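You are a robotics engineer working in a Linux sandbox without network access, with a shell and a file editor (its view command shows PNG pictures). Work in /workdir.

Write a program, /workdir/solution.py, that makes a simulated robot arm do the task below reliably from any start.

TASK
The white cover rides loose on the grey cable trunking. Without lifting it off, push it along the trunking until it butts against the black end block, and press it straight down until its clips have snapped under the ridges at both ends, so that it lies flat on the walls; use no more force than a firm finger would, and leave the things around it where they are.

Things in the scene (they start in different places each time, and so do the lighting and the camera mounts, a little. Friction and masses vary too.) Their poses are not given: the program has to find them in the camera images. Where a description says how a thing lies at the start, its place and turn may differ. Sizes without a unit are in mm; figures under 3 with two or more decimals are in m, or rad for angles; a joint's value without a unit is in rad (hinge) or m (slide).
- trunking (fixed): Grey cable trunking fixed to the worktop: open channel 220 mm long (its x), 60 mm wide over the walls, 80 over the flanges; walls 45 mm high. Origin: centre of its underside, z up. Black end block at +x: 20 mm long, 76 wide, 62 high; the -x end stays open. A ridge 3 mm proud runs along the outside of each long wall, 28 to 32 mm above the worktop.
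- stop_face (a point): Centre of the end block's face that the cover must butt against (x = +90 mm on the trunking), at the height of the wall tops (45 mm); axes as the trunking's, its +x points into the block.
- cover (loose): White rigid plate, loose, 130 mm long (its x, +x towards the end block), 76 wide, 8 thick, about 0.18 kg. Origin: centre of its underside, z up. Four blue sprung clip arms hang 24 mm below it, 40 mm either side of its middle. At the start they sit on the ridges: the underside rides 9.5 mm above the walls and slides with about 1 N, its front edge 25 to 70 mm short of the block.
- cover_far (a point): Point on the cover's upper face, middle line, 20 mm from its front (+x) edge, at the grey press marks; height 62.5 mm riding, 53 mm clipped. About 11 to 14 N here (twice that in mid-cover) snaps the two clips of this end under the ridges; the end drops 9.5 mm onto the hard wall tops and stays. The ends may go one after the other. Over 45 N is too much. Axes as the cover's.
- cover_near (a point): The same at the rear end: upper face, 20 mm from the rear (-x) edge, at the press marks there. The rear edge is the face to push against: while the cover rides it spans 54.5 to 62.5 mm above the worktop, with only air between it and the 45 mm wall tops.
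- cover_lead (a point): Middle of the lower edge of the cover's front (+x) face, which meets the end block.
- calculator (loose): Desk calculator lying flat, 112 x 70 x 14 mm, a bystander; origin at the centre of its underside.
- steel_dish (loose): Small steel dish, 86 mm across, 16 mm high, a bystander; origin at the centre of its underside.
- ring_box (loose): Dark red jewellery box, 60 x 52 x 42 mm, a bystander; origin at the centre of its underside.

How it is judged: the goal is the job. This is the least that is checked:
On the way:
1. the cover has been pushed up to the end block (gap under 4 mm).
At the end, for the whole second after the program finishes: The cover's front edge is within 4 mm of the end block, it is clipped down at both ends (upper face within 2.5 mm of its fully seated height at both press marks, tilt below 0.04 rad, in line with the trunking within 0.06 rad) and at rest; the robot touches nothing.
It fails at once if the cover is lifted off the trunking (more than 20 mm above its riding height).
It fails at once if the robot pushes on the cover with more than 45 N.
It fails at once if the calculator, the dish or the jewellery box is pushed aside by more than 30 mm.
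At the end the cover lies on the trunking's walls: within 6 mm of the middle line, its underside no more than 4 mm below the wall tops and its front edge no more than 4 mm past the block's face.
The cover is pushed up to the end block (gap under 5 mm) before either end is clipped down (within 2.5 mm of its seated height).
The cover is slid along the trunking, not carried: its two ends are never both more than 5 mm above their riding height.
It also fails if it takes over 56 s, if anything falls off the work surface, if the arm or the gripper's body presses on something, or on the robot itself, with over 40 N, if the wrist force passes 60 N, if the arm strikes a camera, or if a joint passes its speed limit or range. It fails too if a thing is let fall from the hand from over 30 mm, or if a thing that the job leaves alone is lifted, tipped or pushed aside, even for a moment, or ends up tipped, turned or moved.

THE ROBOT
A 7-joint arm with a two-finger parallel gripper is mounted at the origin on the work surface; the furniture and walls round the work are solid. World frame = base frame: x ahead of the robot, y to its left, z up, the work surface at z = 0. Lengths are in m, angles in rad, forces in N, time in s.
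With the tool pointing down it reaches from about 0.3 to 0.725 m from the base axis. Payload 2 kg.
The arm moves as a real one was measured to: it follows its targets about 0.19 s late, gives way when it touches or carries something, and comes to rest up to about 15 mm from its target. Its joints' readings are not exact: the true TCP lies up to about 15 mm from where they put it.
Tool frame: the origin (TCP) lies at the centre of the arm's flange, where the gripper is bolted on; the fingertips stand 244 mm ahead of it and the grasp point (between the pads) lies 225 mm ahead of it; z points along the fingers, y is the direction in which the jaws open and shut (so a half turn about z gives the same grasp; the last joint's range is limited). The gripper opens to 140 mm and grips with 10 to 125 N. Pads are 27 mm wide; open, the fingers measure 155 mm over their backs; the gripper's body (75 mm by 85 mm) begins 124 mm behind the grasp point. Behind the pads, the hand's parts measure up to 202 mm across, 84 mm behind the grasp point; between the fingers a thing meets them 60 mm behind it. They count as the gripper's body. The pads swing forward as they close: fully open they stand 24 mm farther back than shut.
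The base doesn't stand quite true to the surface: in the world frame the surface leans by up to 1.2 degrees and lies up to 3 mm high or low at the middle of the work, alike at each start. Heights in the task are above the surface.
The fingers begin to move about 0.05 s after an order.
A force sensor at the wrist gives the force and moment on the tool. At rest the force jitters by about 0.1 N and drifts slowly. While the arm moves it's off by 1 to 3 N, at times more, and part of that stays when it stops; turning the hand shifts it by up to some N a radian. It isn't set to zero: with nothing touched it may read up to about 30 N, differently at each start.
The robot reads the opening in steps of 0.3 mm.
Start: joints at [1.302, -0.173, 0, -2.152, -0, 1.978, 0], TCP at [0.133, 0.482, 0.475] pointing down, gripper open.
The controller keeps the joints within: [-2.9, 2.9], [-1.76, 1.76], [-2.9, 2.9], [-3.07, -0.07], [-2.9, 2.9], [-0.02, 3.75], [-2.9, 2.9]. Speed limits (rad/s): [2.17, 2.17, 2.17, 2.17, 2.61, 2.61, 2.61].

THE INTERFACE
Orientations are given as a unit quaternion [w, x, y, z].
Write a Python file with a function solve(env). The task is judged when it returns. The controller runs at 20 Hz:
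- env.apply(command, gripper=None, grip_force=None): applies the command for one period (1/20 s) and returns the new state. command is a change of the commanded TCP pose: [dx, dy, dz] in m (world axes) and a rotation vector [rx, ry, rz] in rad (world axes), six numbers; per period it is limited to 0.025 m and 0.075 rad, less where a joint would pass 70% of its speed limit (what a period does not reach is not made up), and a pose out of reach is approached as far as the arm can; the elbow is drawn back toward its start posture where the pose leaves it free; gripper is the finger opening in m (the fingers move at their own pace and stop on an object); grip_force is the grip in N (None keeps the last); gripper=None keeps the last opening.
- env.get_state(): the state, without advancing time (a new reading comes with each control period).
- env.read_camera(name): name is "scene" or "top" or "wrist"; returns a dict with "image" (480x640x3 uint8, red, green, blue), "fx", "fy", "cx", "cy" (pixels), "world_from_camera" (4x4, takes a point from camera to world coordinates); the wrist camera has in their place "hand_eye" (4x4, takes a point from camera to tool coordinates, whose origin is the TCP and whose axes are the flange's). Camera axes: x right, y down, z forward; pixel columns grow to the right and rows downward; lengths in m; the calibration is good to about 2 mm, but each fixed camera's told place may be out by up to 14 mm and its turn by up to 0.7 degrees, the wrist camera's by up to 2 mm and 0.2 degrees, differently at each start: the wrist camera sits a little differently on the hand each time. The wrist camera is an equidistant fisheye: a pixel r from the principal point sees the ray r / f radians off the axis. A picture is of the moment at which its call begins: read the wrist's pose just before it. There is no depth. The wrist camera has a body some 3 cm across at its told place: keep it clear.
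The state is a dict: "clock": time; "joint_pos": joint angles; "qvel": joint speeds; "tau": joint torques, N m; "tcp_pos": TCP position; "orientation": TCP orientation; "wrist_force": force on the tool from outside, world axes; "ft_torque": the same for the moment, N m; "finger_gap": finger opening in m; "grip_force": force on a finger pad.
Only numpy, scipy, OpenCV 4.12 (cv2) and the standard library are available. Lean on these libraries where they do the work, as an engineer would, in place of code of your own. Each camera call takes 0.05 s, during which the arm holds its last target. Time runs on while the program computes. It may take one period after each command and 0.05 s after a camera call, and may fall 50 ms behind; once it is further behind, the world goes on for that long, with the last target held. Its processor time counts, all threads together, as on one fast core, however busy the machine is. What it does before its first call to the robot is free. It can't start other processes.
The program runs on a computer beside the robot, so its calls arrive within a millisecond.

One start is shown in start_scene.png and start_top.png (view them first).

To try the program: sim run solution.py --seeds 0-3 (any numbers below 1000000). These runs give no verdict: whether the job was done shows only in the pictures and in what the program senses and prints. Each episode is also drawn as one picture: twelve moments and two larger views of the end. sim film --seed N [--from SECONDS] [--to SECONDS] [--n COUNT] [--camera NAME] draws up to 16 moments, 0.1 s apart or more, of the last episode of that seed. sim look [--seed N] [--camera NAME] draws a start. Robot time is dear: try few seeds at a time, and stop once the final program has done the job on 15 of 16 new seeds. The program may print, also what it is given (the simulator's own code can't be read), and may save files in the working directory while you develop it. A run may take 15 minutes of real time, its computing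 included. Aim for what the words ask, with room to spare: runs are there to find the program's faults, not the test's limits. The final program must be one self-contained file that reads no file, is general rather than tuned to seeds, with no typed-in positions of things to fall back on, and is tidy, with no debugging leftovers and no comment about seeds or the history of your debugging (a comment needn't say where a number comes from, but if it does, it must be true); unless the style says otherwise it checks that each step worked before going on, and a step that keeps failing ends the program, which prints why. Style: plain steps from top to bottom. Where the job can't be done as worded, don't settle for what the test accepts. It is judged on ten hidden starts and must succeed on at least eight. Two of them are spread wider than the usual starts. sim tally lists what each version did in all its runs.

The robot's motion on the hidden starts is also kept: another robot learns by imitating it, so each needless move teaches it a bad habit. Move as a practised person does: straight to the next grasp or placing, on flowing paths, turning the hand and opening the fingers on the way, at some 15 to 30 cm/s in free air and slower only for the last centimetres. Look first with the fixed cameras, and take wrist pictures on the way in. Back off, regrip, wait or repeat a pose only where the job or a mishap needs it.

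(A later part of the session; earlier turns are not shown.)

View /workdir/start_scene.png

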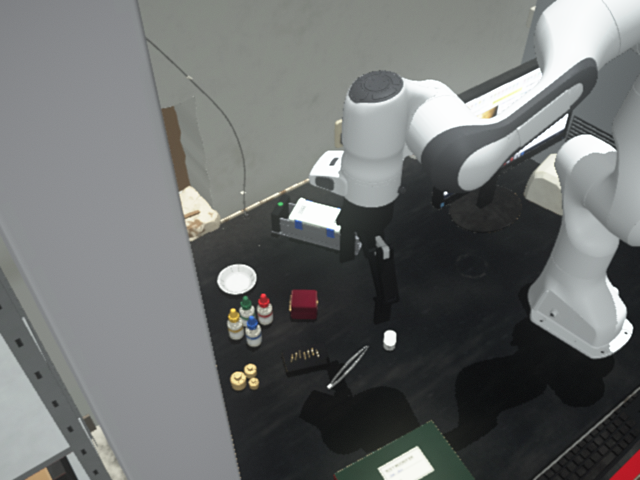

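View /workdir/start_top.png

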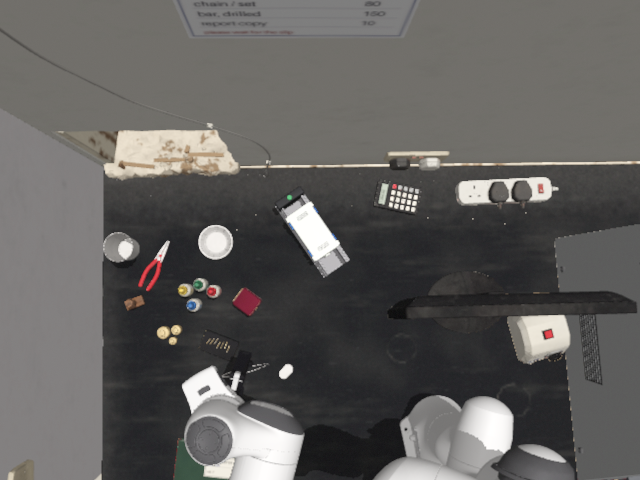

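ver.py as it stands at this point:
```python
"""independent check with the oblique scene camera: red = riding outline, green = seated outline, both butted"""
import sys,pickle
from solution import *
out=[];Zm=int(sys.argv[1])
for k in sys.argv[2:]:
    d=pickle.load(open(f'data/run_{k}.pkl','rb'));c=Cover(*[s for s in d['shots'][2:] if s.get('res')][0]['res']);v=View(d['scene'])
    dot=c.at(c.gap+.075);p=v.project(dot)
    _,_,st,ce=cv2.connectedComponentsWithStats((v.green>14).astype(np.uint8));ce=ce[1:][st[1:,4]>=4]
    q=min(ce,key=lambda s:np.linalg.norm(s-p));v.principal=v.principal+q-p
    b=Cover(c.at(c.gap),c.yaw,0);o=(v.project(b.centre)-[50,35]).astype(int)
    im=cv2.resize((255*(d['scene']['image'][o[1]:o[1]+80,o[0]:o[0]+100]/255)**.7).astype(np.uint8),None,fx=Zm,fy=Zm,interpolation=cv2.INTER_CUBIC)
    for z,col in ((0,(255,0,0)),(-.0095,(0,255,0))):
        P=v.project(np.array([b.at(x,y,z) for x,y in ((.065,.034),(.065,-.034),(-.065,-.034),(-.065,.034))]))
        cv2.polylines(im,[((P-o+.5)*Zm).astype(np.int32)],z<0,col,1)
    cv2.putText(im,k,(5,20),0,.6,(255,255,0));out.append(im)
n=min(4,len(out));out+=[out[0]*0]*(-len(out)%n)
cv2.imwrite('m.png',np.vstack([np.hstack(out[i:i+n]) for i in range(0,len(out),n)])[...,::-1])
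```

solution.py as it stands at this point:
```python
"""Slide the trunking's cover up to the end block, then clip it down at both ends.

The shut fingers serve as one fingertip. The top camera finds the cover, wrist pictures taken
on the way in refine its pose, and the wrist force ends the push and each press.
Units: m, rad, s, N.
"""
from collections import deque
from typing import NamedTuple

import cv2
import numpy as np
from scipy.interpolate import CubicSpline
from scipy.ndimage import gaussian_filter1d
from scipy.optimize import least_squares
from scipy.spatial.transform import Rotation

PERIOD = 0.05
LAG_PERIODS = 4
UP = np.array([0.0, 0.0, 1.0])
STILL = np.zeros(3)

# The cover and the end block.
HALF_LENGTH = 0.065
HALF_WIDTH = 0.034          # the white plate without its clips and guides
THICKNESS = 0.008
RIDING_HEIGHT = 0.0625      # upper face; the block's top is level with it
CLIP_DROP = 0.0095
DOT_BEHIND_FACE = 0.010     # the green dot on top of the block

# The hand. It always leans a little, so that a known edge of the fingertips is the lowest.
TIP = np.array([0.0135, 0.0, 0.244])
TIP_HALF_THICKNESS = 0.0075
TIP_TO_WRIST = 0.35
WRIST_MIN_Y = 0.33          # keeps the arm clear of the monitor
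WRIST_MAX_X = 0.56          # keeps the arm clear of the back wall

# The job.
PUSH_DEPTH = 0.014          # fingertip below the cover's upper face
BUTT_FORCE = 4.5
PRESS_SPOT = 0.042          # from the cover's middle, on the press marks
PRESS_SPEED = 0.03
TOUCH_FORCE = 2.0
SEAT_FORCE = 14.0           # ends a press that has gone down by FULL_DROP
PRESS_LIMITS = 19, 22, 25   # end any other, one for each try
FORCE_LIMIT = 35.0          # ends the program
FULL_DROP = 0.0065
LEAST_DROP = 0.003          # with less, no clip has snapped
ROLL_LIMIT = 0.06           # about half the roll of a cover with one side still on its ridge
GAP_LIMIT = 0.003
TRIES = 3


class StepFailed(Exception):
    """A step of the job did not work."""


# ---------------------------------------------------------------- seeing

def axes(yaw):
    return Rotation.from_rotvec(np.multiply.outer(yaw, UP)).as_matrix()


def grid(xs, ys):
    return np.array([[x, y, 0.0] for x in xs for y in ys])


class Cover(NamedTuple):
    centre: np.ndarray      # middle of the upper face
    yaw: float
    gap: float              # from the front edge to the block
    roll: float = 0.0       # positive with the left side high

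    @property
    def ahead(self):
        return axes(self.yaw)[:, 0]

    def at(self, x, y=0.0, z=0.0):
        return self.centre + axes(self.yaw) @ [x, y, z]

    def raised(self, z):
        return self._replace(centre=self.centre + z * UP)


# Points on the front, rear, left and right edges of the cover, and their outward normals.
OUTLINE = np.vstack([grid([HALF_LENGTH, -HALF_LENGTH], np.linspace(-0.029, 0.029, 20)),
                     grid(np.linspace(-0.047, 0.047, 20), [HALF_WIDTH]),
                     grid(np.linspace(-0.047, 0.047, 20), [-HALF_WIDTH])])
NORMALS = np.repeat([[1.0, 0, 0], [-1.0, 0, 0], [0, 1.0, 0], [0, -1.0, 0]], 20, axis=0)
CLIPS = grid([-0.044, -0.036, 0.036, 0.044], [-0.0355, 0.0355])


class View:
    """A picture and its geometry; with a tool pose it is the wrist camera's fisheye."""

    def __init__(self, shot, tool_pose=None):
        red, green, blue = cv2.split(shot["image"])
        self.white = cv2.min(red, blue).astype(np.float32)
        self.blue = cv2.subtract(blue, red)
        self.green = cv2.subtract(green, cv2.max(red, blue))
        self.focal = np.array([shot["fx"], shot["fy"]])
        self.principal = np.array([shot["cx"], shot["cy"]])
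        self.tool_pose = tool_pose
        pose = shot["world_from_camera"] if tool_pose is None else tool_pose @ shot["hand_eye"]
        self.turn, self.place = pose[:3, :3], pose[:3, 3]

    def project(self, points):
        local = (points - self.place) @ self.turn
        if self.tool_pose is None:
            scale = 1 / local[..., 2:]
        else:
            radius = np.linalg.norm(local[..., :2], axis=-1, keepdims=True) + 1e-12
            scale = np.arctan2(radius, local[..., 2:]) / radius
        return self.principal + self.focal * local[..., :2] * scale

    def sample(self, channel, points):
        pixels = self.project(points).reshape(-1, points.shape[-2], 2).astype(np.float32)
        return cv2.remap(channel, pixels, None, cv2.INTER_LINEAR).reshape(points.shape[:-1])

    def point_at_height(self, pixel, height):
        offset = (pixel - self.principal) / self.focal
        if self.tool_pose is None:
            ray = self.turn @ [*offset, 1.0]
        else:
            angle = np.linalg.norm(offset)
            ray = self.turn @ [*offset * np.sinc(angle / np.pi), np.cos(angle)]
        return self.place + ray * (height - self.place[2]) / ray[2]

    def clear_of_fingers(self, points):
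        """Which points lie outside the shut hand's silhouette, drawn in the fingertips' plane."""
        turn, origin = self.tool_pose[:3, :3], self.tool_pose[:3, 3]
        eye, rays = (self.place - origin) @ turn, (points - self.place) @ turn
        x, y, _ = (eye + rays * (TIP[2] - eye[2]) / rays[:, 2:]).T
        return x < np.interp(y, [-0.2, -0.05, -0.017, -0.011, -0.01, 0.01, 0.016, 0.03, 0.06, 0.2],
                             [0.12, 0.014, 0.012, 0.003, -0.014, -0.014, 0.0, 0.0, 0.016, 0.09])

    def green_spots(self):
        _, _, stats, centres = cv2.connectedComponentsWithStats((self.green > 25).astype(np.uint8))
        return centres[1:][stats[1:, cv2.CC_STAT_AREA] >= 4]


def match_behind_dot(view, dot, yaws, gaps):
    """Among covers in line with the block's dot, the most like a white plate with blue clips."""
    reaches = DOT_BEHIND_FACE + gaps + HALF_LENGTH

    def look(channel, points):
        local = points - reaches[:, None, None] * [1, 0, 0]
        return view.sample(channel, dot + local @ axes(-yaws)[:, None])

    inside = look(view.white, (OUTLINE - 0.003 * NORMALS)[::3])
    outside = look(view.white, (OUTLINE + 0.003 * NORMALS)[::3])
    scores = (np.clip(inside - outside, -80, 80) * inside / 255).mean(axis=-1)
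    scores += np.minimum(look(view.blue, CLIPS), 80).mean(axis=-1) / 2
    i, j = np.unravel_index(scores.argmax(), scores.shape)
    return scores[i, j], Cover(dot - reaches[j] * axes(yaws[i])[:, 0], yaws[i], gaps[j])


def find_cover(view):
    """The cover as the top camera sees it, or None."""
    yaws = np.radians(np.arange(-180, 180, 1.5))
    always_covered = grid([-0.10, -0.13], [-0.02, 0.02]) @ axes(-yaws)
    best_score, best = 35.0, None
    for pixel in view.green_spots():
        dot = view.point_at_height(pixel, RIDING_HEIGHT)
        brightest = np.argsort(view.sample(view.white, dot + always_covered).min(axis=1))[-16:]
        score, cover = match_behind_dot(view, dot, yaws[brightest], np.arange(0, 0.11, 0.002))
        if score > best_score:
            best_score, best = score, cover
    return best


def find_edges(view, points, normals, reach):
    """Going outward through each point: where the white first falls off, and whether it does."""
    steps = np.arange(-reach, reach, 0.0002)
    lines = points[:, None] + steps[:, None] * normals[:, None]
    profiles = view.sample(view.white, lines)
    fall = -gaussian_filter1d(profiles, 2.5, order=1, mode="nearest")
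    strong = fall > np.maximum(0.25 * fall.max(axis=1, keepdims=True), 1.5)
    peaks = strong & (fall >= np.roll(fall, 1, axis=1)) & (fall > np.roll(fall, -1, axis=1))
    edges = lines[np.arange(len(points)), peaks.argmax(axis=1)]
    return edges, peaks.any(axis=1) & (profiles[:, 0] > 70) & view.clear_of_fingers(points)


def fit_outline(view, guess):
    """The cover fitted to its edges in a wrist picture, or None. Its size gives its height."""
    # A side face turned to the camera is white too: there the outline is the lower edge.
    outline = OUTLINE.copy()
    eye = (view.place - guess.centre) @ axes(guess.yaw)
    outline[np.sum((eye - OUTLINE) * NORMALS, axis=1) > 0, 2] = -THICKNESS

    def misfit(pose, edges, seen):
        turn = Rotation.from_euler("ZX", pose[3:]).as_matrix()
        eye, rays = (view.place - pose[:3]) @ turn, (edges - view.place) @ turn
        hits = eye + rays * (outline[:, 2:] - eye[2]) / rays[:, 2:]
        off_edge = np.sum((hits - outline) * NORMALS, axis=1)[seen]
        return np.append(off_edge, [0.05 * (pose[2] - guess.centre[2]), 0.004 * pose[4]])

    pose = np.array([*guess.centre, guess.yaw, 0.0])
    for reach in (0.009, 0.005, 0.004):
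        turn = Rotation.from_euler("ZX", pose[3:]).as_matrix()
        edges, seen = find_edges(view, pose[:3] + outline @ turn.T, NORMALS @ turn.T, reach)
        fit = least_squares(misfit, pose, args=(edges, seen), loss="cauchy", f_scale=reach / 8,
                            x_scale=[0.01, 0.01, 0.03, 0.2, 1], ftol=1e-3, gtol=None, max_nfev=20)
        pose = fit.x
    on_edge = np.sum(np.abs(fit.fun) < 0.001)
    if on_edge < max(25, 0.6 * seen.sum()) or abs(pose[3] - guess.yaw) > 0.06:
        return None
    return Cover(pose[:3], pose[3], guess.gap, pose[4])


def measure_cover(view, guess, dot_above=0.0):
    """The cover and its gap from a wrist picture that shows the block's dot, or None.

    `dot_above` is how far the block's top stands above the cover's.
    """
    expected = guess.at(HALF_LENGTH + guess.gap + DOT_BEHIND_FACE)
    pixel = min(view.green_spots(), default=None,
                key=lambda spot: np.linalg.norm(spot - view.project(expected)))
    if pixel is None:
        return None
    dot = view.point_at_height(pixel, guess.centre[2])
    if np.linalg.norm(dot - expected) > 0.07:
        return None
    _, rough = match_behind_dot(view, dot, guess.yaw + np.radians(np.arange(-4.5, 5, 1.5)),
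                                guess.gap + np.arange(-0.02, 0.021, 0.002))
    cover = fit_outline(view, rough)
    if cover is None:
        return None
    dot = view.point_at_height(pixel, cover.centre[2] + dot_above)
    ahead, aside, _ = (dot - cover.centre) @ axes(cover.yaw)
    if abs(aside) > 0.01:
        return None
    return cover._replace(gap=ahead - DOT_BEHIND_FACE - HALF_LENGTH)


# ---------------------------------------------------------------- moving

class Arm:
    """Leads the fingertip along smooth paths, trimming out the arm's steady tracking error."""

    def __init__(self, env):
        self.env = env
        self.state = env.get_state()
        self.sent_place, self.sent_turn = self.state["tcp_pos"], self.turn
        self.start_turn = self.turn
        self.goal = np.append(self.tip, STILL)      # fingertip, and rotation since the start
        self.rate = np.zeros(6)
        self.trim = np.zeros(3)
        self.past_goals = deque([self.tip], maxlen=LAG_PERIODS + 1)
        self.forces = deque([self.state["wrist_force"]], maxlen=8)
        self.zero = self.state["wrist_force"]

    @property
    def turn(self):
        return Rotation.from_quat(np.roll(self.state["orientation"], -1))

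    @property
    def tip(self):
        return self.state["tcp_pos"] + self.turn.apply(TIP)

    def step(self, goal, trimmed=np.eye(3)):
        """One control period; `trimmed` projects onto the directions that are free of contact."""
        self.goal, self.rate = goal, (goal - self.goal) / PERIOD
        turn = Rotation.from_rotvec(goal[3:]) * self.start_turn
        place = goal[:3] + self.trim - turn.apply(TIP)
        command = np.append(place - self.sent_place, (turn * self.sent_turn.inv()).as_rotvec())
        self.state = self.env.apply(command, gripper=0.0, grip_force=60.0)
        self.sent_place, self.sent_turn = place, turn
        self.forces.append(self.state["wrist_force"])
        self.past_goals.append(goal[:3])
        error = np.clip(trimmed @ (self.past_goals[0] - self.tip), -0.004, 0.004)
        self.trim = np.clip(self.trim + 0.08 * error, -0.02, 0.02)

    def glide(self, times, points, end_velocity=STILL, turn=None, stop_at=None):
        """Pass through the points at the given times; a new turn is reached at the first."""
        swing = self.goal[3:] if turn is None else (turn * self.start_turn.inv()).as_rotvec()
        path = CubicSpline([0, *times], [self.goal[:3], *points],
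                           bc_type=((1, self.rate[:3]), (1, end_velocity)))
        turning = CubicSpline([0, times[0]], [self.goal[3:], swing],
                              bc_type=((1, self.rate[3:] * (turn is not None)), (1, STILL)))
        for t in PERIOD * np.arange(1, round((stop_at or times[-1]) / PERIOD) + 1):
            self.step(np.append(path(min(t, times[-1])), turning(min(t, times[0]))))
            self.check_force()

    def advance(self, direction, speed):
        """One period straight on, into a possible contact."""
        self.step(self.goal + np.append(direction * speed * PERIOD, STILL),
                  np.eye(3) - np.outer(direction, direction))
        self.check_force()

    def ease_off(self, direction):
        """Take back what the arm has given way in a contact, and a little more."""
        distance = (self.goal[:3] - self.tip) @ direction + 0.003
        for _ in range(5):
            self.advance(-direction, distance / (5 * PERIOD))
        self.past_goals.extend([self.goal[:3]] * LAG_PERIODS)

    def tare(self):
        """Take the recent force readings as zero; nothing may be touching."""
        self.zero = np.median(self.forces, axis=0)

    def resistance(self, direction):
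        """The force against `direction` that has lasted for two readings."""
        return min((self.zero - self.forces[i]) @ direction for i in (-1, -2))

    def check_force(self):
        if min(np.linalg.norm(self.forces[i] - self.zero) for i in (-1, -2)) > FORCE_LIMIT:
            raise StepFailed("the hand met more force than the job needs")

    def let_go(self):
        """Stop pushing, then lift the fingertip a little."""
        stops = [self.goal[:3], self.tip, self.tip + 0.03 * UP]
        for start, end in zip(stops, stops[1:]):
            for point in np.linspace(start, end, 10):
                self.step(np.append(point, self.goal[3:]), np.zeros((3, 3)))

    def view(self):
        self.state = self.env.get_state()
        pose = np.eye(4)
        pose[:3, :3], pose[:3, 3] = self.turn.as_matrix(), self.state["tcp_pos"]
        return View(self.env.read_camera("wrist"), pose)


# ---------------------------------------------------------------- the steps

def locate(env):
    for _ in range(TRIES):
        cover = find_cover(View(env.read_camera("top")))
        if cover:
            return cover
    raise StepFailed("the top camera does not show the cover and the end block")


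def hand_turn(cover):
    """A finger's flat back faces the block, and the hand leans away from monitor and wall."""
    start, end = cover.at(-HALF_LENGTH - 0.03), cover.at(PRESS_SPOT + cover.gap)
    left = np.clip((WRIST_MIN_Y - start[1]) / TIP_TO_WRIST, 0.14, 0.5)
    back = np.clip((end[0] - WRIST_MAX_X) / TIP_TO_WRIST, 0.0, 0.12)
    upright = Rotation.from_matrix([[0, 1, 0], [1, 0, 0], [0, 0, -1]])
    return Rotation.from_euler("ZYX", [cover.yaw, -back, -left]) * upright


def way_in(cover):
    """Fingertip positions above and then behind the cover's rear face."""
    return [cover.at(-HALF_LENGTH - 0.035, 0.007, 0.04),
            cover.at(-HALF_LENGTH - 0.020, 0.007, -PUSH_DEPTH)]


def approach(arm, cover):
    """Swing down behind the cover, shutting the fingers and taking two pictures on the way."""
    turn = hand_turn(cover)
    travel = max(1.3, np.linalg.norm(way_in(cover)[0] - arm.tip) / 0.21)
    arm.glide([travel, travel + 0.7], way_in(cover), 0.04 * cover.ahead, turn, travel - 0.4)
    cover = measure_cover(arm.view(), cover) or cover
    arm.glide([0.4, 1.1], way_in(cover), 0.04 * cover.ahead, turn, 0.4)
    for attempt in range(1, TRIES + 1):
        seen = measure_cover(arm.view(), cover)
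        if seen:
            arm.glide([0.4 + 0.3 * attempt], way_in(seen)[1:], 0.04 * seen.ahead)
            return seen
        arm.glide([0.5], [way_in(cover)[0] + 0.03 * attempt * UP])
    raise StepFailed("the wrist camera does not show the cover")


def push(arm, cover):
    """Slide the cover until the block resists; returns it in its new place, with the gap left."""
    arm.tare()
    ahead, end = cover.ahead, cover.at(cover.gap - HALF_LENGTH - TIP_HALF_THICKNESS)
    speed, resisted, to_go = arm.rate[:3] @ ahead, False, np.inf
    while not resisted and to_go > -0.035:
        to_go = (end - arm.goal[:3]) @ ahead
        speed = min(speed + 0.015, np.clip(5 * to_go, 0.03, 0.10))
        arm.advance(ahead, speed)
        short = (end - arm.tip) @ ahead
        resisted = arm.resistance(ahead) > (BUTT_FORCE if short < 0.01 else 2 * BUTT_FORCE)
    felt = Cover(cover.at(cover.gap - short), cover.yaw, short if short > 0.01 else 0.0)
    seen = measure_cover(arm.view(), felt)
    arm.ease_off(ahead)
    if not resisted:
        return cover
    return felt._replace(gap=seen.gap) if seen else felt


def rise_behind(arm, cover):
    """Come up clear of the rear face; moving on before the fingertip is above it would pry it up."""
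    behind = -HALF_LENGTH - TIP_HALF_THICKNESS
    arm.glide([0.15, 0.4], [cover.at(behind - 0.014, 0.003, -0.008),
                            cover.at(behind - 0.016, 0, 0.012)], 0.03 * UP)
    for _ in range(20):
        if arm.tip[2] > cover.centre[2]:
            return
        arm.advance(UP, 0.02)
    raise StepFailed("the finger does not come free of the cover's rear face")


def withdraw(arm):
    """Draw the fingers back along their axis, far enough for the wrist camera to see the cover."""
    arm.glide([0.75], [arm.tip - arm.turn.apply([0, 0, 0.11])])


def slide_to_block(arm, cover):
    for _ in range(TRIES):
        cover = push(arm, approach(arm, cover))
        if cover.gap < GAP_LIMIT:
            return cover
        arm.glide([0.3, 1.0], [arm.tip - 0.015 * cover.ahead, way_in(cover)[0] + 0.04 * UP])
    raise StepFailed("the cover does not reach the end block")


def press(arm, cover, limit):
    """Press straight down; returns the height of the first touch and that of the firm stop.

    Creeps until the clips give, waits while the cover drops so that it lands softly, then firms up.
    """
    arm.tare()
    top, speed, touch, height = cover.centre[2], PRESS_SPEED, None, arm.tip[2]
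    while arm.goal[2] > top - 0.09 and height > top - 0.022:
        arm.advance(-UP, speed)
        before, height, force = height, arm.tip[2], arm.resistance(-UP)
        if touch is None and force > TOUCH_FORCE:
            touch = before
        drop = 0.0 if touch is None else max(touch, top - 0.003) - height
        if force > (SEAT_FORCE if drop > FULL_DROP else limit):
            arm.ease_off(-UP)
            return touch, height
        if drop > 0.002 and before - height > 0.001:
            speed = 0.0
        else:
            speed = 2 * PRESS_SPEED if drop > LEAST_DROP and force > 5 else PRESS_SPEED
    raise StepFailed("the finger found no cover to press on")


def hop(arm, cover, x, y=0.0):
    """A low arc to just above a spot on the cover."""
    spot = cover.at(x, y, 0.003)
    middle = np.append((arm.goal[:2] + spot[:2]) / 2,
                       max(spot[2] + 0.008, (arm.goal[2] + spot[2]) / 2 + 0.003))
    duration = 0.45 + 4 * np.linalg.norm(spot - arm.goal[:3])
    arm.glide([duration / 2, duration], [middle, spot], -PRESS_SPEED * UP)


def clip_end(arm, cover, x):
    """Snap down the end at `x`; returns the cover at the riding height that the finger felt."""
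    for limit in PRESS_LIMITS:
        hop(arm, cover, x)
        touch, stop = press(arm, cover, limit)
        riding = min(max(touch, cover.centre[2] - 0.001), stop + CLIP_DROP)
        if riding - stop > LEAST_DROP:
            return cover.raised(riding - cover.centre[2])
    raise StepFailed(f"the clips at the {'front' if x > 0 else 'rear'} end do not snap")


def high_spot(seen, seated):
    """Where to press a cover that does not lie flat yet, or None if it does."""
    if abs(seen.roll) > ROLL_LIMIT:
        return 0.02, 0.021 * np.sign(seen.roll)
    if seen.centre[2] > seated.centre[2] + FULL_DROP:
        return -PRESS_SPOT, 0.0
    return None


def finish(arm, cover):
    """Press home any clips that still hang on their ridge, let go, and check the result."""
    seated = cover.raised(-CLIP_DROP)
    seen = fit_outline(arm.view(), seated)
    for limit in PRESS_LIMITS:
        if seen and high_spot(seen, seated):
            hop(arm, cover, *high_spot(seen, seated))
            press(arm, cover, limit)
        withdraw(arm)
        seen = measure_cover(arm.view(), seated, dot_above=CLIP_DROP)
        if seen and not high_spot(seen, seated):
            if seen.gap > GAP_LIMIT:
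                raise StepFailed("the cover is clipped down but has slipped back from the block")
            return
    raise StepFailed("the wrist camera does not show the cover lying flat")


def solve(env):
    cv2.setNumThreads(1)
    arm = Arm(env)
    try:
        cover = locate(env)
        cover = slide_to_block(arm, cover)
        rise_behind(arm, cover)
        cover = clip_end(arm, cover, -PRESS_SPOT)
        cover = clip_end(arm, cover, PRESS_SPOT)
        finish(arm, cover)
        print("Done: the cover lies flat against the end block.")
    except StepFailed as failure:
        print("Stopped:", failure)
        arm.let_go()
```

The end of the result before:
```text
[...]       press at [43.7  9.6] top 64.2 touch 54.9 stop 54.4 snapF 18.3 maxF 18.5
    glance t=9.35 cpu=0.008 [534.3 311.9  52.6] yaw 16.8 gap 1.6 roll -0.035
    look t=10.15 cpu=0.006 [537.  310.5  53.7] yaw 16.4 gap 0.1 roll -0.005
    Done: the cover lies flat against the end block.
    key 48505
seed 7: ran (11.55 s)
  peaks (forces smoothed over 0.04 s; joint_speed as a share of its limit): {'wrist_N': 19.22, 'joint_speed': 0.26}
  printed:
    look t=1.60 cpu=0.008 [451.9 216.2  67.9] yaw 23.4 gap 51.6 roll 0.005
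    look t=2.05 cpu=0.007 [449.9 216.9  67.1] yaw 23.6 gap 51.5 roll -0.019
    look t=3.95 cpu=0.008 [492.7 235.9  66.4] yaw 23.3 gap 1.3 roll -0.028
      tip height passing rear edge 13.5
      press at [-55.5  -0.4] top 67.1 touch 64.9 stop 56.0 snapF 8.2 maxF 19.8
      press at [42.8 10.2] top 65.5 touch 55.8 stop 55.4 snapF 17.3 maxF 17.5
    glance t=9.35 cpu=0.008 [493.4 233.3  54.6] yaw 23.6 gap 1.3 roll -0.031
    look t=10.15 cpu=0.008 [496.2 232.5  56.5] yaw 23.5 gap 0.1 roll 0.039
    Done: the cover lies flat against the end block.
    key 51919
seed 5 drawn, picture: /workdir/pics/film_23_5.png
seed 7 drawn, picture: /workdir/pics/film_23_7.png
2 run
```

```bash
cd /workdir; for p in "0.022 7" "-0.022 3"; do set -- $p; sed "s/hop(arm, cover, x)$/hop(arm, cover, x, $1)/" dev.py > fault.py; sim run fault.py --seeds $2; done; python3 ver.py 8 51919 9101
```

View /workdir/m.png

```text
seed 7: ran (14.0 s)
  peaks (forces smoothed over 0.04 s; joint_speed as a share of its limit): {'wrist_N': 23.53, 'joint_speed': 0.26}
  printed:
    look t=1.60 cpu=0.008 [451.9 216.2  67.9] yaw 23.4 gap 51.6 roll 0.005
    look t=2.05 cpu=0.008 [449.9 216.9  67.1] yaw 23.6 gap 51.5 roll -0.019
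    look t=3.95 cpu=0.004 [492.7 235.9  66.4] yaw 23.3 gap 1.3 roll -0.028
      tip height passing rear edge 13.5
      press at [-45.1  22.2] top 67.1 touch 65.1 stop 55.7 snapF 6.8 maxF 19.9
      press at [41.6 20.6] top 65.2 touch 56.8 stop 55.9 snapF 22.5 maxF 23.1
    glance t=9.45 cpu=0.004 [491.8 237.3  58.9] yaw 23.3 gap 1.3 roll -0.157
      press at [ 19.  -19.9] top 64.2 touch 63.3 stop 56.0 snapF 11.7 maxF 19.8
    look t=12.60 cpu=0.008 [495.4 233.   57.5] yaw 23.2 gap 0.9 roll -0.007
    Done: the cover lies flat against the end block.
    key 51919
seed 7 drawn, picture: /workdir/pics/film_24_7.png
1 run
seed 3: ran (14.75 s)
  peaks (forces smoothed over 0.04 s; joint_speed as a share of its limit): {'wrist_N': 25.27, 'joint_speed': 0.41}
  printed:
    look t=0.95 cpu=0.008 [402.3 405.4  64.5] yaw 25.0 gap 69.2 roll -0.019
    look t=1.40 cpu=0.004 [399.1 404.6  65. ] yaw 25.4 gap 69.0 roll -0.016
    look t=3.45 cpu=0.008 [455.8 431.6  65.9] yaw 25.2 gap 0.9 roll -0.027
      tip height passing rear edge 12.4
      press at [-46.8 -24. ] top 65.0 touch 62.2 stop 53.4 snapF 8.5 maxF 20.2
      press at [ 46.5 -21.4] top 62.9 touch 54.9 stop 53.5 snapF 23.9 maxF 24.2
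    glance t=9.10 cpu=0.012 None
    look t=9.90 cpu=0.008 [461.7 424.2  55.5] yaw 25.3 gap -0.7 roll 0.123
      press at [20.  23.3] top 61.9 touch 60.5 stop 51.4 snapF 16.1 maxF 19.4
    look t=13.35 cpu=0.008 [459.6 429.3  52.7] yaw 25.0 gap 0.5 roll -0.048
    Done: the cover lies flat against the end block.
    key 9101
seed 3 drawn, picture: /workdir/pics/film_25_3.png
1 run
```

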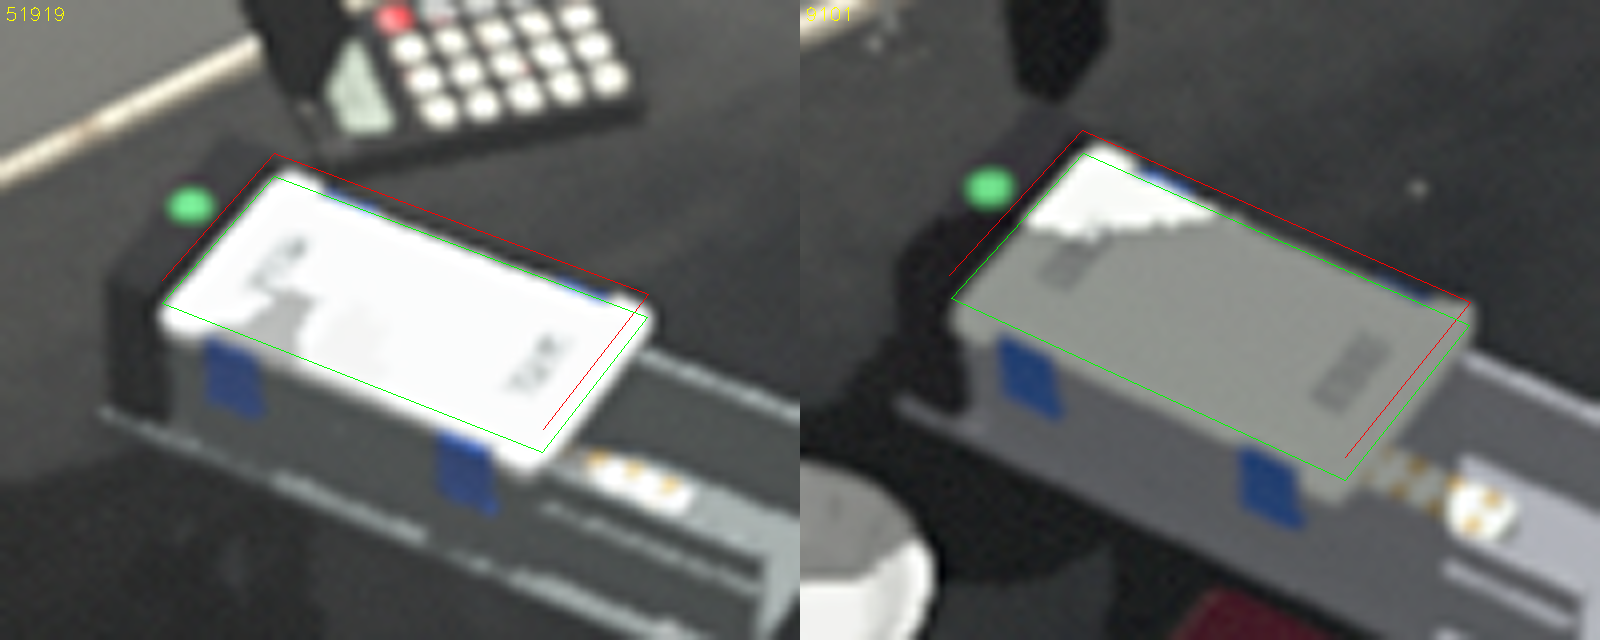

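```bash
cd /workdir; sed -i 's/^ROLL_LIMIT = 0.06 .*/ROLL_LIMIT = 0.08           # with more, one side still hangs on its ridge/' solution.py; sed -n '1,55p;215,470p' solution.py; awk 'length>100{print FILENAME": "FNR}' solution.py
```

```bash
cd /workdir; for s in $(seq 200 259); do echo $s $(sim look --seed $s --camera top | cut -d' ' -f2); done > looks.txt; cat > t7.py <<'E'
from solution import *
import pickle
d=pickle.load(open('data/start_36112.pkl','rb'))['top']
ref=d['image'].copy();sift=cv2.SIFT_create();k0,d0=sift.detectAndCompute(ref,None)
import solution;sc=[];o=solution.match_behind_dot
def m_(*a):
    r=o(*a);sc.append(round(float(r[0])));return r
solution.match_behind_dot=m_
for l in open('looks.txt'):
    s,f=l.split();im=cv2.imread(f)[...,::-1].copy()
    sc.clear();d['image']=im;find_cover(View(d));raw=sorted(sc)[::-1]
    k1,d1=sift.detectAndCompute(im,None)
    m=[a for a,b in cv2.BFMatcher().knnMatch(d1,d0,2) if a.distance<.75*b.distance and 120<k0[a.trainIdx].pt[1]<370]
    H,_=cv2.findHomography(np.float32([k1[a.queryIdx].pt for a in m]),np.float32([k0[a.trainIdx].pt for a in m]),cv2.RANSAC,1.5)
    d['image']=cv2.warpPerspective(im,H,(640,480));c=find_cover(View(d))
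    print(s,raw,c and (c.at(-.09)[:2].round(3).tolist(),c.at(c.gap+.042)[:2].round(3).tolist(),round(np.degrees(c.yaw)),round(c.gap*1e3)))
E
python3 t7.py
```

```text
"""Slide the trunking's cover up to the end block, then clip it down at both ends.

The shut fingers serve as one fingertip. The top camera finds the cover, wrist pictures taken
on the way in refine its pose, and the wrist force ends the push and each press.
Units: m, rad, s, N.
"""
from collections import deque
from typing import NamedTuple

import cv2
import numpy as np
from scipy.interpolate import CubicSpline
from scipy.ndimage import gaussian_filter1d
from scipy.optimize import least_squares
from scipy.spatial.transform import Rotation

PERIOD = 0.05
LAG_PERIODS = 4
UP = np.array([0.0, 0.0, 1.0])
STILL = np.zeros(3)

# The cover and the end block.
HALF_LENGTH = 0.065
HALF_WIDTH = 0.034          # the white plate without its clips and guides
THICKNESS = 0.008
RIDING_HEIGHT = 0.0625      # upper face; the block's top is level with it
CLIP_DROP = 0.0095
DOT_BEHIND_FACE = 0.010     # the green dot on top of the block

# The hand. It always leans a little, so that a known edge of the fingertips is the lowest.
TIP = np.array([0.0135, 0.0, 0.244])
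TIP_HALF_THICKNESS = 0.0075
TIP_TO_WRIST = 0.35
WRIST_MIN_Y = 0.33          # keeps the arm clear of the monitor
WRIST_MAX_X = 0.56          # keeps the arm clear of the back wall

# The job.
PUSH_DEPTH = 0.014          # fingertip below the cover's upper face
BUTT_FORCE = 4.5
PRESS_SPOT = 0.042          # from the cover's middle, on the press marks
PRESS_SPEED = 0.03
TOUCH_FORCE = 2.0
SEAT_FORCE = 14.0           # ends a press that has gone down by FULL_DROP
PRESS_LIMITS = 19, 22, 25   # end any other, one for each try
FORCE_LIMIT = 35.0          # ends the program
FULL_DROP = 0.0065
LEAST_DROP = 0.003          # with less, no clip has snapped
ROLL_LIMIT = 0.08           # with more, one side still hangs on its ridge
GAP_LIMIT = 0.003
TRIES = 3


class StepFailed(Exception):
    """A step of the job did not work."""

    expected = guess.at(HALF_LENGTH + guess.gap + DOT_BEHIND_FACE)
    pixel = min(view.green_spots(), default=None,
                key=lambda spot: np.linalg.norm(spot - view.project(expected)))
    if pixel is None:
        return None
    dot = view.point_at_height(pixel, guess.centre[2])
    if np.linalg.norm(dot - expected) > 0.07:
        return None
    _, rough = match_behind_dot(view, dot, guess.yaw + np.radians(np.arange(-4.5, 5, 1.5)),
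                                guess.gap + np.arange(-0.02, 0.021, 0.002))
    cover = fit_outline(view, rough)
    if cover is None:
        return None
    dot = view.point_at_height(pixel, cover.centre[2] + dot_above)
    ahead, aside, _ = (dot - cover.centre) @ axes(cover.yaw)
    if abs(aside) > 0.01:
        return None
    return cover._replace(gap=ahead - DOT_BEHIND_FACE - HALF_LENGTH)


# ---------------------------------------------------------------- moving

class Arm:
    """Leads the fingertip along smooth paths, trimming out the arm's steady tracking error."""

    def __init__(self, env):
        self.env = env
        self.state = env.get_state()
        self.sent_place, self.sent_turn = self.state["tcp_pos"], self.turn
        self.start_turn = self.turn
        self.goal = np.append(self.tip, STILL)      # fingertip, and rotation since the start
        self.rate = np.zeros(6)
        self.trim = np.zeros(3)
        self.past_goals = deque([self.tip], maxlen=LAG_PERIODS + 1)
        self.forces = deque([self.state["wrist_force"]], maxlen=8)
        self.zero = self.state["wrist_force"]

    @property
    def turn(self):
        return Rotation.from_quat(np.roll(self.state["orientation"], -1))

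    @property
    def tip(self):
        return self.state["tcp_pos"] + self.turn.apply(TIP)

    def step(self, goal, trimmed=np.eye(3)):
        """One control period; `trimmed` projects onto the directions that are free of contact."""
        self.goal, self.rate = goal, (goal - self.goal) / PERIOD
        turn = Rotation.from_rotvec(goal[3:]) * self.start_turn
        place = goal[:3] + self.trim - turn.apply(TIP)
        command = np.append(place - self.sent_place, (turn * self.sent_turn.inv()).as_rotvec())
        self.state = self.env.apply(command, gripper=0.0, grip_force=60.0)
        self.sent_place, self.sent_turn = place, turn
        self.forces.append(self.state["wrist_force"])
        self.past_goals.append(goal[:3])
        error = np.clip(trimmed @ (self.past_goals[0] - self.tip), -0.004, 0.004)
        self.trim = np.clip(self.trim + 0.08 * error, -0.02, 0.02)

    def glide(self, times, points, end_velocity=STILL, turn=None, stop_at=None):
        """Pass through the points at the given times; a new turn is reached at the first."""
        swing = self.goal[3:] if turn is None else (turn * self.start_turn.inv()).as_rotvec()
        path = CubicSpline([0, *times], [self.goal[:3], *points],
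                           bc_type=((1, self.rate[:3]), (1, end_velocity)))
        turning = CubicSpline([0, times[0]], [self.goal[3:], swing],
                              bc_type=((1, self.rate[3:] * (turn is not None)), (1, STILL)))
        for t in PERIOD * np.arange(1, round((stop_at or times[-1]) / PERIOD) + 1):
            self.step(np.append(path(min(t, times[-1])), turning(min(t, times[0]))))
            self.check_force()

    def advance(self, direction, speed):
        """One period straight on, into a possible contact."""
        self.step(self.goal + np.append(direction * speed * PERIOD, STILL),
                  np.eye(3) - np.outer(direction, direction))
        self.check_force()

    def ease_off(self, direction):
        """Take back what the arm has given way in a contact, and a little more."""
        distance = (self.goal[:3] - self.tip) @ direction + 0.003
        for _ in range(5):
            self.advance(-direction, distance / (5 * PERIOD))
        self.past_goals.extend([self.goal[:3]] * LAG_PERIODS)

    def tare(self):
        """Take the recent force readings as zero; nothing may be touching."""
        self.zero = np.median(self.forces, axis=0)

    def resistance(self, direction):
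        """The force against `direction` that has lasted for two readings."""
        return min((self.zero - self.forces[i]) @ direction for i in (-1, -2))

    def check_force(self):
        if min(np.linalg.norm(self.forces[i] - self.zero) for i in (-1, -2)) > FORCE_LIMIT:
            raise StepFailed("the hand met more force than the job needs")

    def let_go(self):
        """Stop pushing, then lift the fingertip a little."""
        stops = [self.goal[:3], self.tip, self.tip + 0.03 * UP]
        for start, end in zip(stops, stops[1:]):
            for point in np.linspace(start, end, 10):
                self.step(np.append(point, self.goal[3:]), np.zeros((3, 3)))

    def view(self):
        self.state = self.env.get_state()
        pose = np.eye(4)
        pose[:3, :3], pose[:3, 3] = self.turn.as_matrix(), self.state["tcp_pos"]
        return View(self.env.read_camera("wrist"), pose)


# ---------------------------------------------------------------- the steps

def locate(env):
    for _ in range(TRIES):
        cover = find_cover(View(env.read_camera("top")))
        if cover:
            return cover
    raise StepFailed("the top camera does not show the cover and the end block")


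def hand_turn(cover):
    """A finger's flat back faces the block, and the hand leans away from monitor and wall."""
    start, end = cover.at(-HALF_LENGTH - 0.03), cover.at(PRESS_SPOT + cover.gap)
    left = np.clip((WRIST_MIN_Y - start[1]) / TIP_TO_WRIST, 0.14, 0.5)
    back = np.clip((end[0] - WRIST_MAX_X) / TIP_TO_WRIST, 0.0, 0.12)
    upright = Rotation.from_matrix([[0, 1, 0], [1, 0, 0], [0, 0, -1]])
    return Rotation.from_euler("ZYX", [cover.yaw, -back, -left]) * upright


def way_in(cover):
    """Fingertip positions above and then behind the cover's rear face."""
    return [cover.at(-HALF_LENGTH - 0.035, 0.007, 0.04),
            cover.at(-HALF_LENGTH - 0.020, 0.007, -PUSH_DEPTH)]


def approach(arm, cover):
    """Swing down behind the cover, shutting the fingers and taking two pictures on the way."""
    turn = hand_turn(cover)
    travel = max(1.3, np.linalg.norm(way_in(cover)[0] - arm.tip) / 0.21)
    arm.glide([travel, travel + 0.7], way_in(cover), 0.04 * cover.ahead, turn, travel - 0.4)
    cover = measure_cover(arm.view(), cover) or cover
    arm.glide([0.4, 1.1], way_in(cover), 0.04 * cover.ahead, turn, 0.4)
    for attempt in range(1, TRIES + 1):
        seen = measure_cover(arm.view(), cover)
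        if seen:
            arm.glide([0.4 + 0.3 * attempt], way_in(seen)[1:], 0.04 * seen.ahead)
            return seen
        arm.glide([0.5], [way_in(cover)[0] + 0.03 * attempt * UP])
    raise StepFailed("the wrist camera does not show the cover")


def push(arm, cover):
    """Slide the cover until the block resists; returns it in its new place, with the gap left."""
    arm.tare()
    ahead, end = cover.ahead, cover.at(cover.gap - HALF_LENGTH - TIP_HALF_THICKNESS)
    speed, resisted, to_go = arm.rate[:3] @ ahead, False, np.inf
    while not resisted and to_go > -0.035:
        to_go = (end - arm.goal[:3]) @ ahead
        speed = min(speed + 0.015, np.clip(5 * to_go, 0.03, 0.10))
        arm.advance(ahead, speed)
        short = (end - arm.tip) @ ahead
        resisted = arm.resistance(ahead) > (BUTT_FORCE if short < 0.01 else 2 * BUTT_FORCE)
    felt = Cover(cover.at(cover.gap - short), cover.yaw, short if short > 0.01 else 0.0)
    seen = measure_cover(arm.view(), felt)
    arm.ease_off(ahead)
    if not resisted:
        return cover
    return felt._replace(gap=seen.gap) if seen else felt


def rise_behind(arm, cover):
    """Come up clear of the rear face; moving on before the fingertip is above it would pry it up."""
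    behind = -HALF_LENGTH - TIP_HALF_THICKNESS
    arm.glide([0.15, 0.4], [cover.at(behind - 0.014, 0.003, -0.008),
                            cover.at(behind - 0.016, 0, 0.012)], 0.03 * UP)
    for _ in range(20):
        if arm.tip[2] > cover.centre[2]:
            return
        arm.advance(UP, 0.02)
    raise StepFailed("the finger does not come free of the cover's rear face")


def withdraw(arm):
    """Draw the fingers back along their axis, far enough for the wrist camera to see the cover."""
    arm.glide([0.75], [arm.tip - arm.turn.apply([0, 0, 0.11])])


def slide_to_block(arm, cover):
    for _ in range(TRIES):
        cover = push(arm, approach(arm, cover))
        if cover.gap < GAP_LIMIT:
            return cover
        arm.glide([0.3, 1.0], [arm.tip - 0.015 * cover.ahead, way_in(cover)[0] + 0.04 * UP])
    raise StepFailed("the cover does not reach the end block")


def press(arm, cover, limit):
    """Press straight down; returns the height of the first touch and that of the firm stop.

    Creeps until the clips give, waits while the cover drops so that it lands softly, then firms up.
    """
    arm.tare()
    top, speed, touch, height = cover.centre[2], PRESS_SPEED, None, arm.tip[2]
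    while arm.goal[2] > top - 0.09 and height > top - 0.022:
        arm.advance(-UP, speed)
        before, height, force = height, arm.tip[2], arm.resistance(-UP)
        if touch is None and force > TOUCH_FORCE:
            touch = before
        drop = 0.0 if touch is None else max(touch, top - 0.003) - height
        if force > (SEAT_FORCE if drop > FULL_DROP else limit):
            arm.ease_off(-UP)
            return touch, height
        if drop > 0.002 and before - height > 0.001:
            speed = 0.0
        else:
            speed = 2 * PRESS_SPEED if drop > LEAST_DROP and force > 5 else PRESS_SPEED
    raise StepFailed("the finger found no cover to press on")


def hop(arm, cover, x, y=0.0):
    """A low arc to just above a spot on the cover."""
    spot = cover.at(x, y, 0.003)
    middle = np.append((arm.goal[:2] + spot[:2]) / 2,
                       max(spot[2] + 0.008, (arm.goal[2] + spot[2]) / 2 + 0.003))
    duration = 0.45 + 4 * np.linalg.norm(spot - arm.goal[:3])
    arm.glide([duration / 2, duration], [middle, spot], -PRESS_SPEED * UP)


def clip_end(arm, cover, x):
    """Snap down the end at `x`; returns the cover at the riding height that the finger felt."""
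    for limit in PRESS_LIMITS:
        hop(arm, cover, x)
        touch, stop = press(arm, cover, limit)
        riding = min(max(touch, cover.centre[2] - 0.001), stop + CLIP_DROP)
        if riding - stop > LEAST_DROP:
            return cover.raised(riding - cover.centre[2])
    raise StepFailed(f"the clips at the {'front' if x > 0 else 'rear'} end do not snap")


def high_spot(seen, seated):
    """Where to press a cover that does not lie flat yet, or None if it does."""
    if abs(seen.roll) > ROLL_LIMIT:
        return 0.02, 0.021 * np.sign(seen.roll)
    if seen.centre[2] > seated.centre[2] + FULL_DROP:
        return -PRESS_SPOT, 0.0
    return None


def finish(arm, cover):
    """Press home any clips that still hang on their ridge, let go, and check the result."""
    seated = cover.raised(-CLIP_DROP)
    seen = fit_outline(arm.view(), seated)
    for limit in PRESS_LIMITS:
        if seen and high_spot(seen, seated):
            hop(arm, cover, *high_spot(seen, seated))
            press(arm, cover, limit)
        withdraw(arm)
        seen = measure_cover(arm.view(), seated, dot_above=CLIP_DROP)
solution.py: 384
```

```text
200 [95, 11] ([0.295, 0.382], [0.467, 0.419], 12, 44)
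201 [77, 22] ([0.321, 0.339], [0.478, 0.409], 24, 40)
202 [93, 23] ([0.272, 0.306], [0.44, 0.391], 27, 56)
203 [71, 8] ([0.292, 0.277], [0.473, 0.341], 20, 60)
204 [103, 23] ([0.351, 0.238], [0.508, 0.334], 32, 52)
205 [96, 23] ([0.375, 0.187], [0.554, 0.23], 14, 52)
206 [106, 22] ([0.34, 0.312], [0.495, 0.358], 16, 30)
207 [114, 23] ([0.408, 0.302], [0.56, 0.369], 24, 34)
208 [104, 13] ([0.349, 0.361], [0.497, 0.427], 24, 30)
209 [103, 24] ([0.396, 0.289], [0.59, 0.32], 9, 64)
210 [96, 23] ([0.313, 0.267], [0.495, 0.354], 26, 70)
211 [113, 21] ([0.409, 0.21], [0.577, 0.29], 26, 54)
212 [91, 22] ([0.31, 0.227], [0.478, 0.324], 30, 62)
213 [95, 25, 22] ([0.367, 0.374], [0.54, 0.436], 20, 52)
214 [92, 24, 24] ([0.293, 0.388], [0.446, 0.487], 33, 50)
215 [101, 14] ([0.406, 0.336], [0.559, 0.409], 26, 38)
216 [104, 21] ([0.412, 0.24], [0.567, 0.314], 26, 40)
217 [101, 23] ([0.333, 0.37], [0.498, 0.454], 27, 54)
218 [102, 20] ([0.376, 0.294], [0.55, 0.383], 27, 64)
219 [83, 22] ([0.395, 0.247], [0.587, 0.293], 14, 66)
220 [104, 23, 13] ([0.311, 0.304], [0.475, 0.393], 29, 54)
221 [83, 24, 22] ([0.377, 0.237], [0.544, 0.322], 27, 56)
222 [96, 25, 23] ([0.367, 0.272], [0.505, 0.356], 32, 30)
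223 [107, 23] ([0.412, 0.238], [0.577, 0.287], 16, 40)
224 [107, 22] ([0.361, 0.358], [0.526, 0.389], 10, 36)
225 [103, 12] ([0.377, 0.326], [0.543, 0.371], 15, 40)
226 [101, 22] ([0.429, 0.233], [0.577, 0.323], 32, 42)
227 [103, 16] ([0.295, 0.245], [0.45, 0.3], 20, 32)
228 [104, 22] ([0.396, 0.293], [0.557, 0.341], 16, 36)
229 [100, 22] ([0.316, 0.365], [0.482, 0.414], 16, 42)
230 [112, 25] ([0.346, 0.263], [0.495, 0.371], 36, 52)
231 [95, 22] ([0.375, 0.364], [0.542, 0.423], 20, 46)
232 [88, 23] ([0.401, 0.289], [0.58, 0.338], 15, 54)
233 [109, 25] ([0.266, 0.37], [0.449, 0.434], 20, 62)
234 [100, 11] ([0.34, 0.43], [0.513, 0.482], 16, 48)
235 [97, 19] ([0.298, 0.302], [0.457, 0.331], 10, 30)
236 [87, 13] ([0.398, 0.209], [0.559, 0.297], 29, 52)
237 [107, 16, 13] ([0.341, 0.355], [0.483, 0.437], 30, 32)
238 [110, 14] ([0.334, 0.383], [0.482, 0.453], 26, 32)
239 [98, 23] ([0.327, 0.226], [0.469, 0.319], 33, 38)
240 [104, 24] ([0.406, 0.308], [0.561, 0.363], 20, 32)
241 [106, 22] ([0.257, 0.296], [0.438, 0.36], 20, 60)
242 [93, 16, 12] ([0.27, 0.347], [0.436, 0.383], 12, 38)
243 [91, 21] ([0.352, 0.277], [0.509, 0.385], 34, 58)
244 [95, 22] ([0.335, 0.272], [0.506, 0.359], 27, 60)
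245 [96, 19, 14, 14] ([0.368, 0.415], [0.545, 0.448], 10, 48)
246 [103, 13] ([0.323, 0.392], [0.469, 0.471], 29, 34)
247 [105, 22] ([0.33, 0.38], [0.496, 0.454], 24, 50)
248 [101, 21] ([0.402, 0.289], [0.548, 0.373], 30, 36)
249 [100, 23, 23] ([0.417, 0.346], [0.579, 0.372], 9, 32)
250 [104, 25] ([0.408, 0.323], [0.565, 0.37], 16, 32)
251 [99, 25] ([0.4, 0.361], [0.567, 0.416], 18, 44)
252 [92, 16] ([0.374, 0.199], [0.541, 0.273], 24, 50)
253 [104, 18, 18, 18] ([0.308, 0.353], [0.486, 0.449], 29, 70)
254 [102, 24] ([0.336, 0.241], [0.521, 0.275], 10, 56)
255 [93, 24] ([0.314, 0.307], [0.473, 0.378], 24, 42)
256 [106, 26] ([0.31, 0.243], [0.493, 0.313], 21, 64)
257 [104, 20] ([0.341, 0.306], [0.514, 0.406], 30, 68)
258 [111, 21] ([0.388, 0.341], [0.563, 0.373], 10, 46)
259 [110, 12] ([0.285, 0.371], [0.451, 0.455], 27, 54)
```

```bash
cd /workdir; sed -i 's|"""Come up clear of the rear face; moving on before the fingertip is above it would pry it up."""|"""Come up clear of the rear face; moving on too early would pry the cover up."""|' solution.py; cat solution.py harness.txt > dev.py; sim run dev.py --seeds 205,209,227,239 | tee f1.txt
```

```text
seed 205: ran (11.65 s)
  peaks (forces smoothed over 0.04 s; joint_speed as a share of its limit): {'wrist_N': 20.88, 'joint_speed': 0.24}
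  printed:
    look t=1.55 cpu=0.008 [470.  205.8  69.5] yaw 14.0 gap 54.5 roll -0.001
    look t=2.00 cpu=0.007 [468.3 207.   69.7] yaw 13.9 gap 53.8 roll -0.020
    look t=3.90 cpu=0.008 [515.2 220.3  69.5] yaw 13.6 gap 1.2 roll -0.041
      tip height passing rear edge 13.8
      press at [-46.8   0.1] top 69.7 touch 65.5 stop 56.8 snapF 7.4 maxF 20.8
      press at [43.7 -0.9] top 66.3 touch 56.8 stop 56.1 snapF 17.6 maxF 17.6
    glance t=9.45 cpu=0.008 [516.5 217.2  56.4] yaw 13.7 gap 1.2 roll -0.005
    look t=10.25 cpu=0.008 [518.9 216.   57.6] yaw 13.7 gap 0.1 roll 0.021
    Done: the cover lies flat against the end block.
    key 13635
seed 209: ran (11.5 s)
  peaks (forces smoothed over 0.04 s; joint_speed as a share of its limit): {'wrist_N': 22.25, 'joint_speed': 0.27}
  printed:
    look t=1.30 cpu=0.012 [492.8 306.2  66.6] yaw 8.9 gap 67.4 roll -0.014
    look t=1.75 cpu=0.008 [490.2 305.8  66.3] yaw 9.0 gap 67.4 roll -0.010
    look t=3.80 cpu=0.008 [550.1 315.7  67.2] yaw 8.9 gap 1.4 roll -0.034
      tip height passing rear edge 13.1
      press at [-46.2  -1.2] top 66.3 touch 64.0 stop 55.7 snapF 5.7 maxF 22.6
      press at [44.6  0.3] top 65.2 touch 55.6 stop 55.0 snapF 18.6 maxF 18.7
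    glance t=9.30 cpu=0.007 [549.8 312.7  54.4] yaw 9.0 gap 1.4 roll -0.041
    look t=10.10 cpu=0.008 [552.5 310.9  56.4] yaw 8.8 gap 0.1 roll -0.003
    Done: the cover lies flat against the end block.
    key 21533
seed 227: ran (10.85 s)
  peaks (forces smoothed over 0.04 s; joint_speed as a share of its limit): {'wrist_N': 19.23, 'joint_speed': 0.29}
  printed:
    look t=1.15 cpu=0.012 [385.3 279.1  65. ] yaw 19.0 gap 33.5 roll -0.033
    look t=1.60 cpu=0.008 [383.3 279.4  65.1] yaw 19.4 gap 33.4 roll -0.016
    look t=3.50 cpu=0.008 [409.8 290.3  64.7] yaw 19.4 gap 1.4 roll -0.033
      tip height passing rear edge 13.9
      press at [-48.2  -1.4] top 65.1 touch 63.1 stop 55.1 snapF 7.1 maxF 19.5
      press at [42.9  0.8] top 64.1 touch 54.4 stop 54.0 snapF 18.2 maxF 18.6
    glance t=8.65 cpu=0.008 [410.8 286.8  52. ] yaw 19.5 gap 1.4 roll -0.030
    look t=9.45 cpu=0.008 [413.4 286.5  54.4] yaw 19.0 gap -0.1 roll -0.017
    Done: the cover lies flat against the end block.
    key 20365
seed 239: ran (11.5 s)
  peaks (forces smoothed over 0.04 s; joint_speed as a share of its limit): {'wrist_N': 19.86, 'joint_speed': 0.32}
  printed:
    look t=1.40 cpu=0.014 [406.8 278.9  69.4] yaw 33.3 gap 37.2 roll 0.055
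    look t=1.85 cpu=0.008 [405.1 279.3  66. ] yaw 33.7 gap 38.8 roll -0.017
    look t=3.80 cpu=0.012 [433.4 300.   64.9] yaw 33.4 gap 1.3 roll -0.029
      tip height passing rear edge 14.8
      press at [-46.6  -0.3] top 66.0 touch 64.2 stop 55.4 snapF 7.5 maxF 19.4
      press at [42.3 -0.2] top 64.9 touch 62.7 stop 53.9 snapF 5.1 maxF 19.7
    glance t=9.30 cpu=0.008 [434.3 296.9  53. ] yaw 33.5 gap 1.3 roll -0.022
    look t=10.10 cpu=0.010 [437.1 296.7  54.9] yaw 33.3 gap 0.1 roll -0.010
    Done: the cover lies flat against the end block.
    key 19466
seed 205 drawn, picture: /workdir/pics/film_29_205.png
seed 209 drawn, picture: /workdir/pics/film_29_209.png
seed 227 drawn, picture: /workdir/pics/film_29_227.png
seed 239 drawn, picture: /workdir/pics/film_29_239.png
4 run
```

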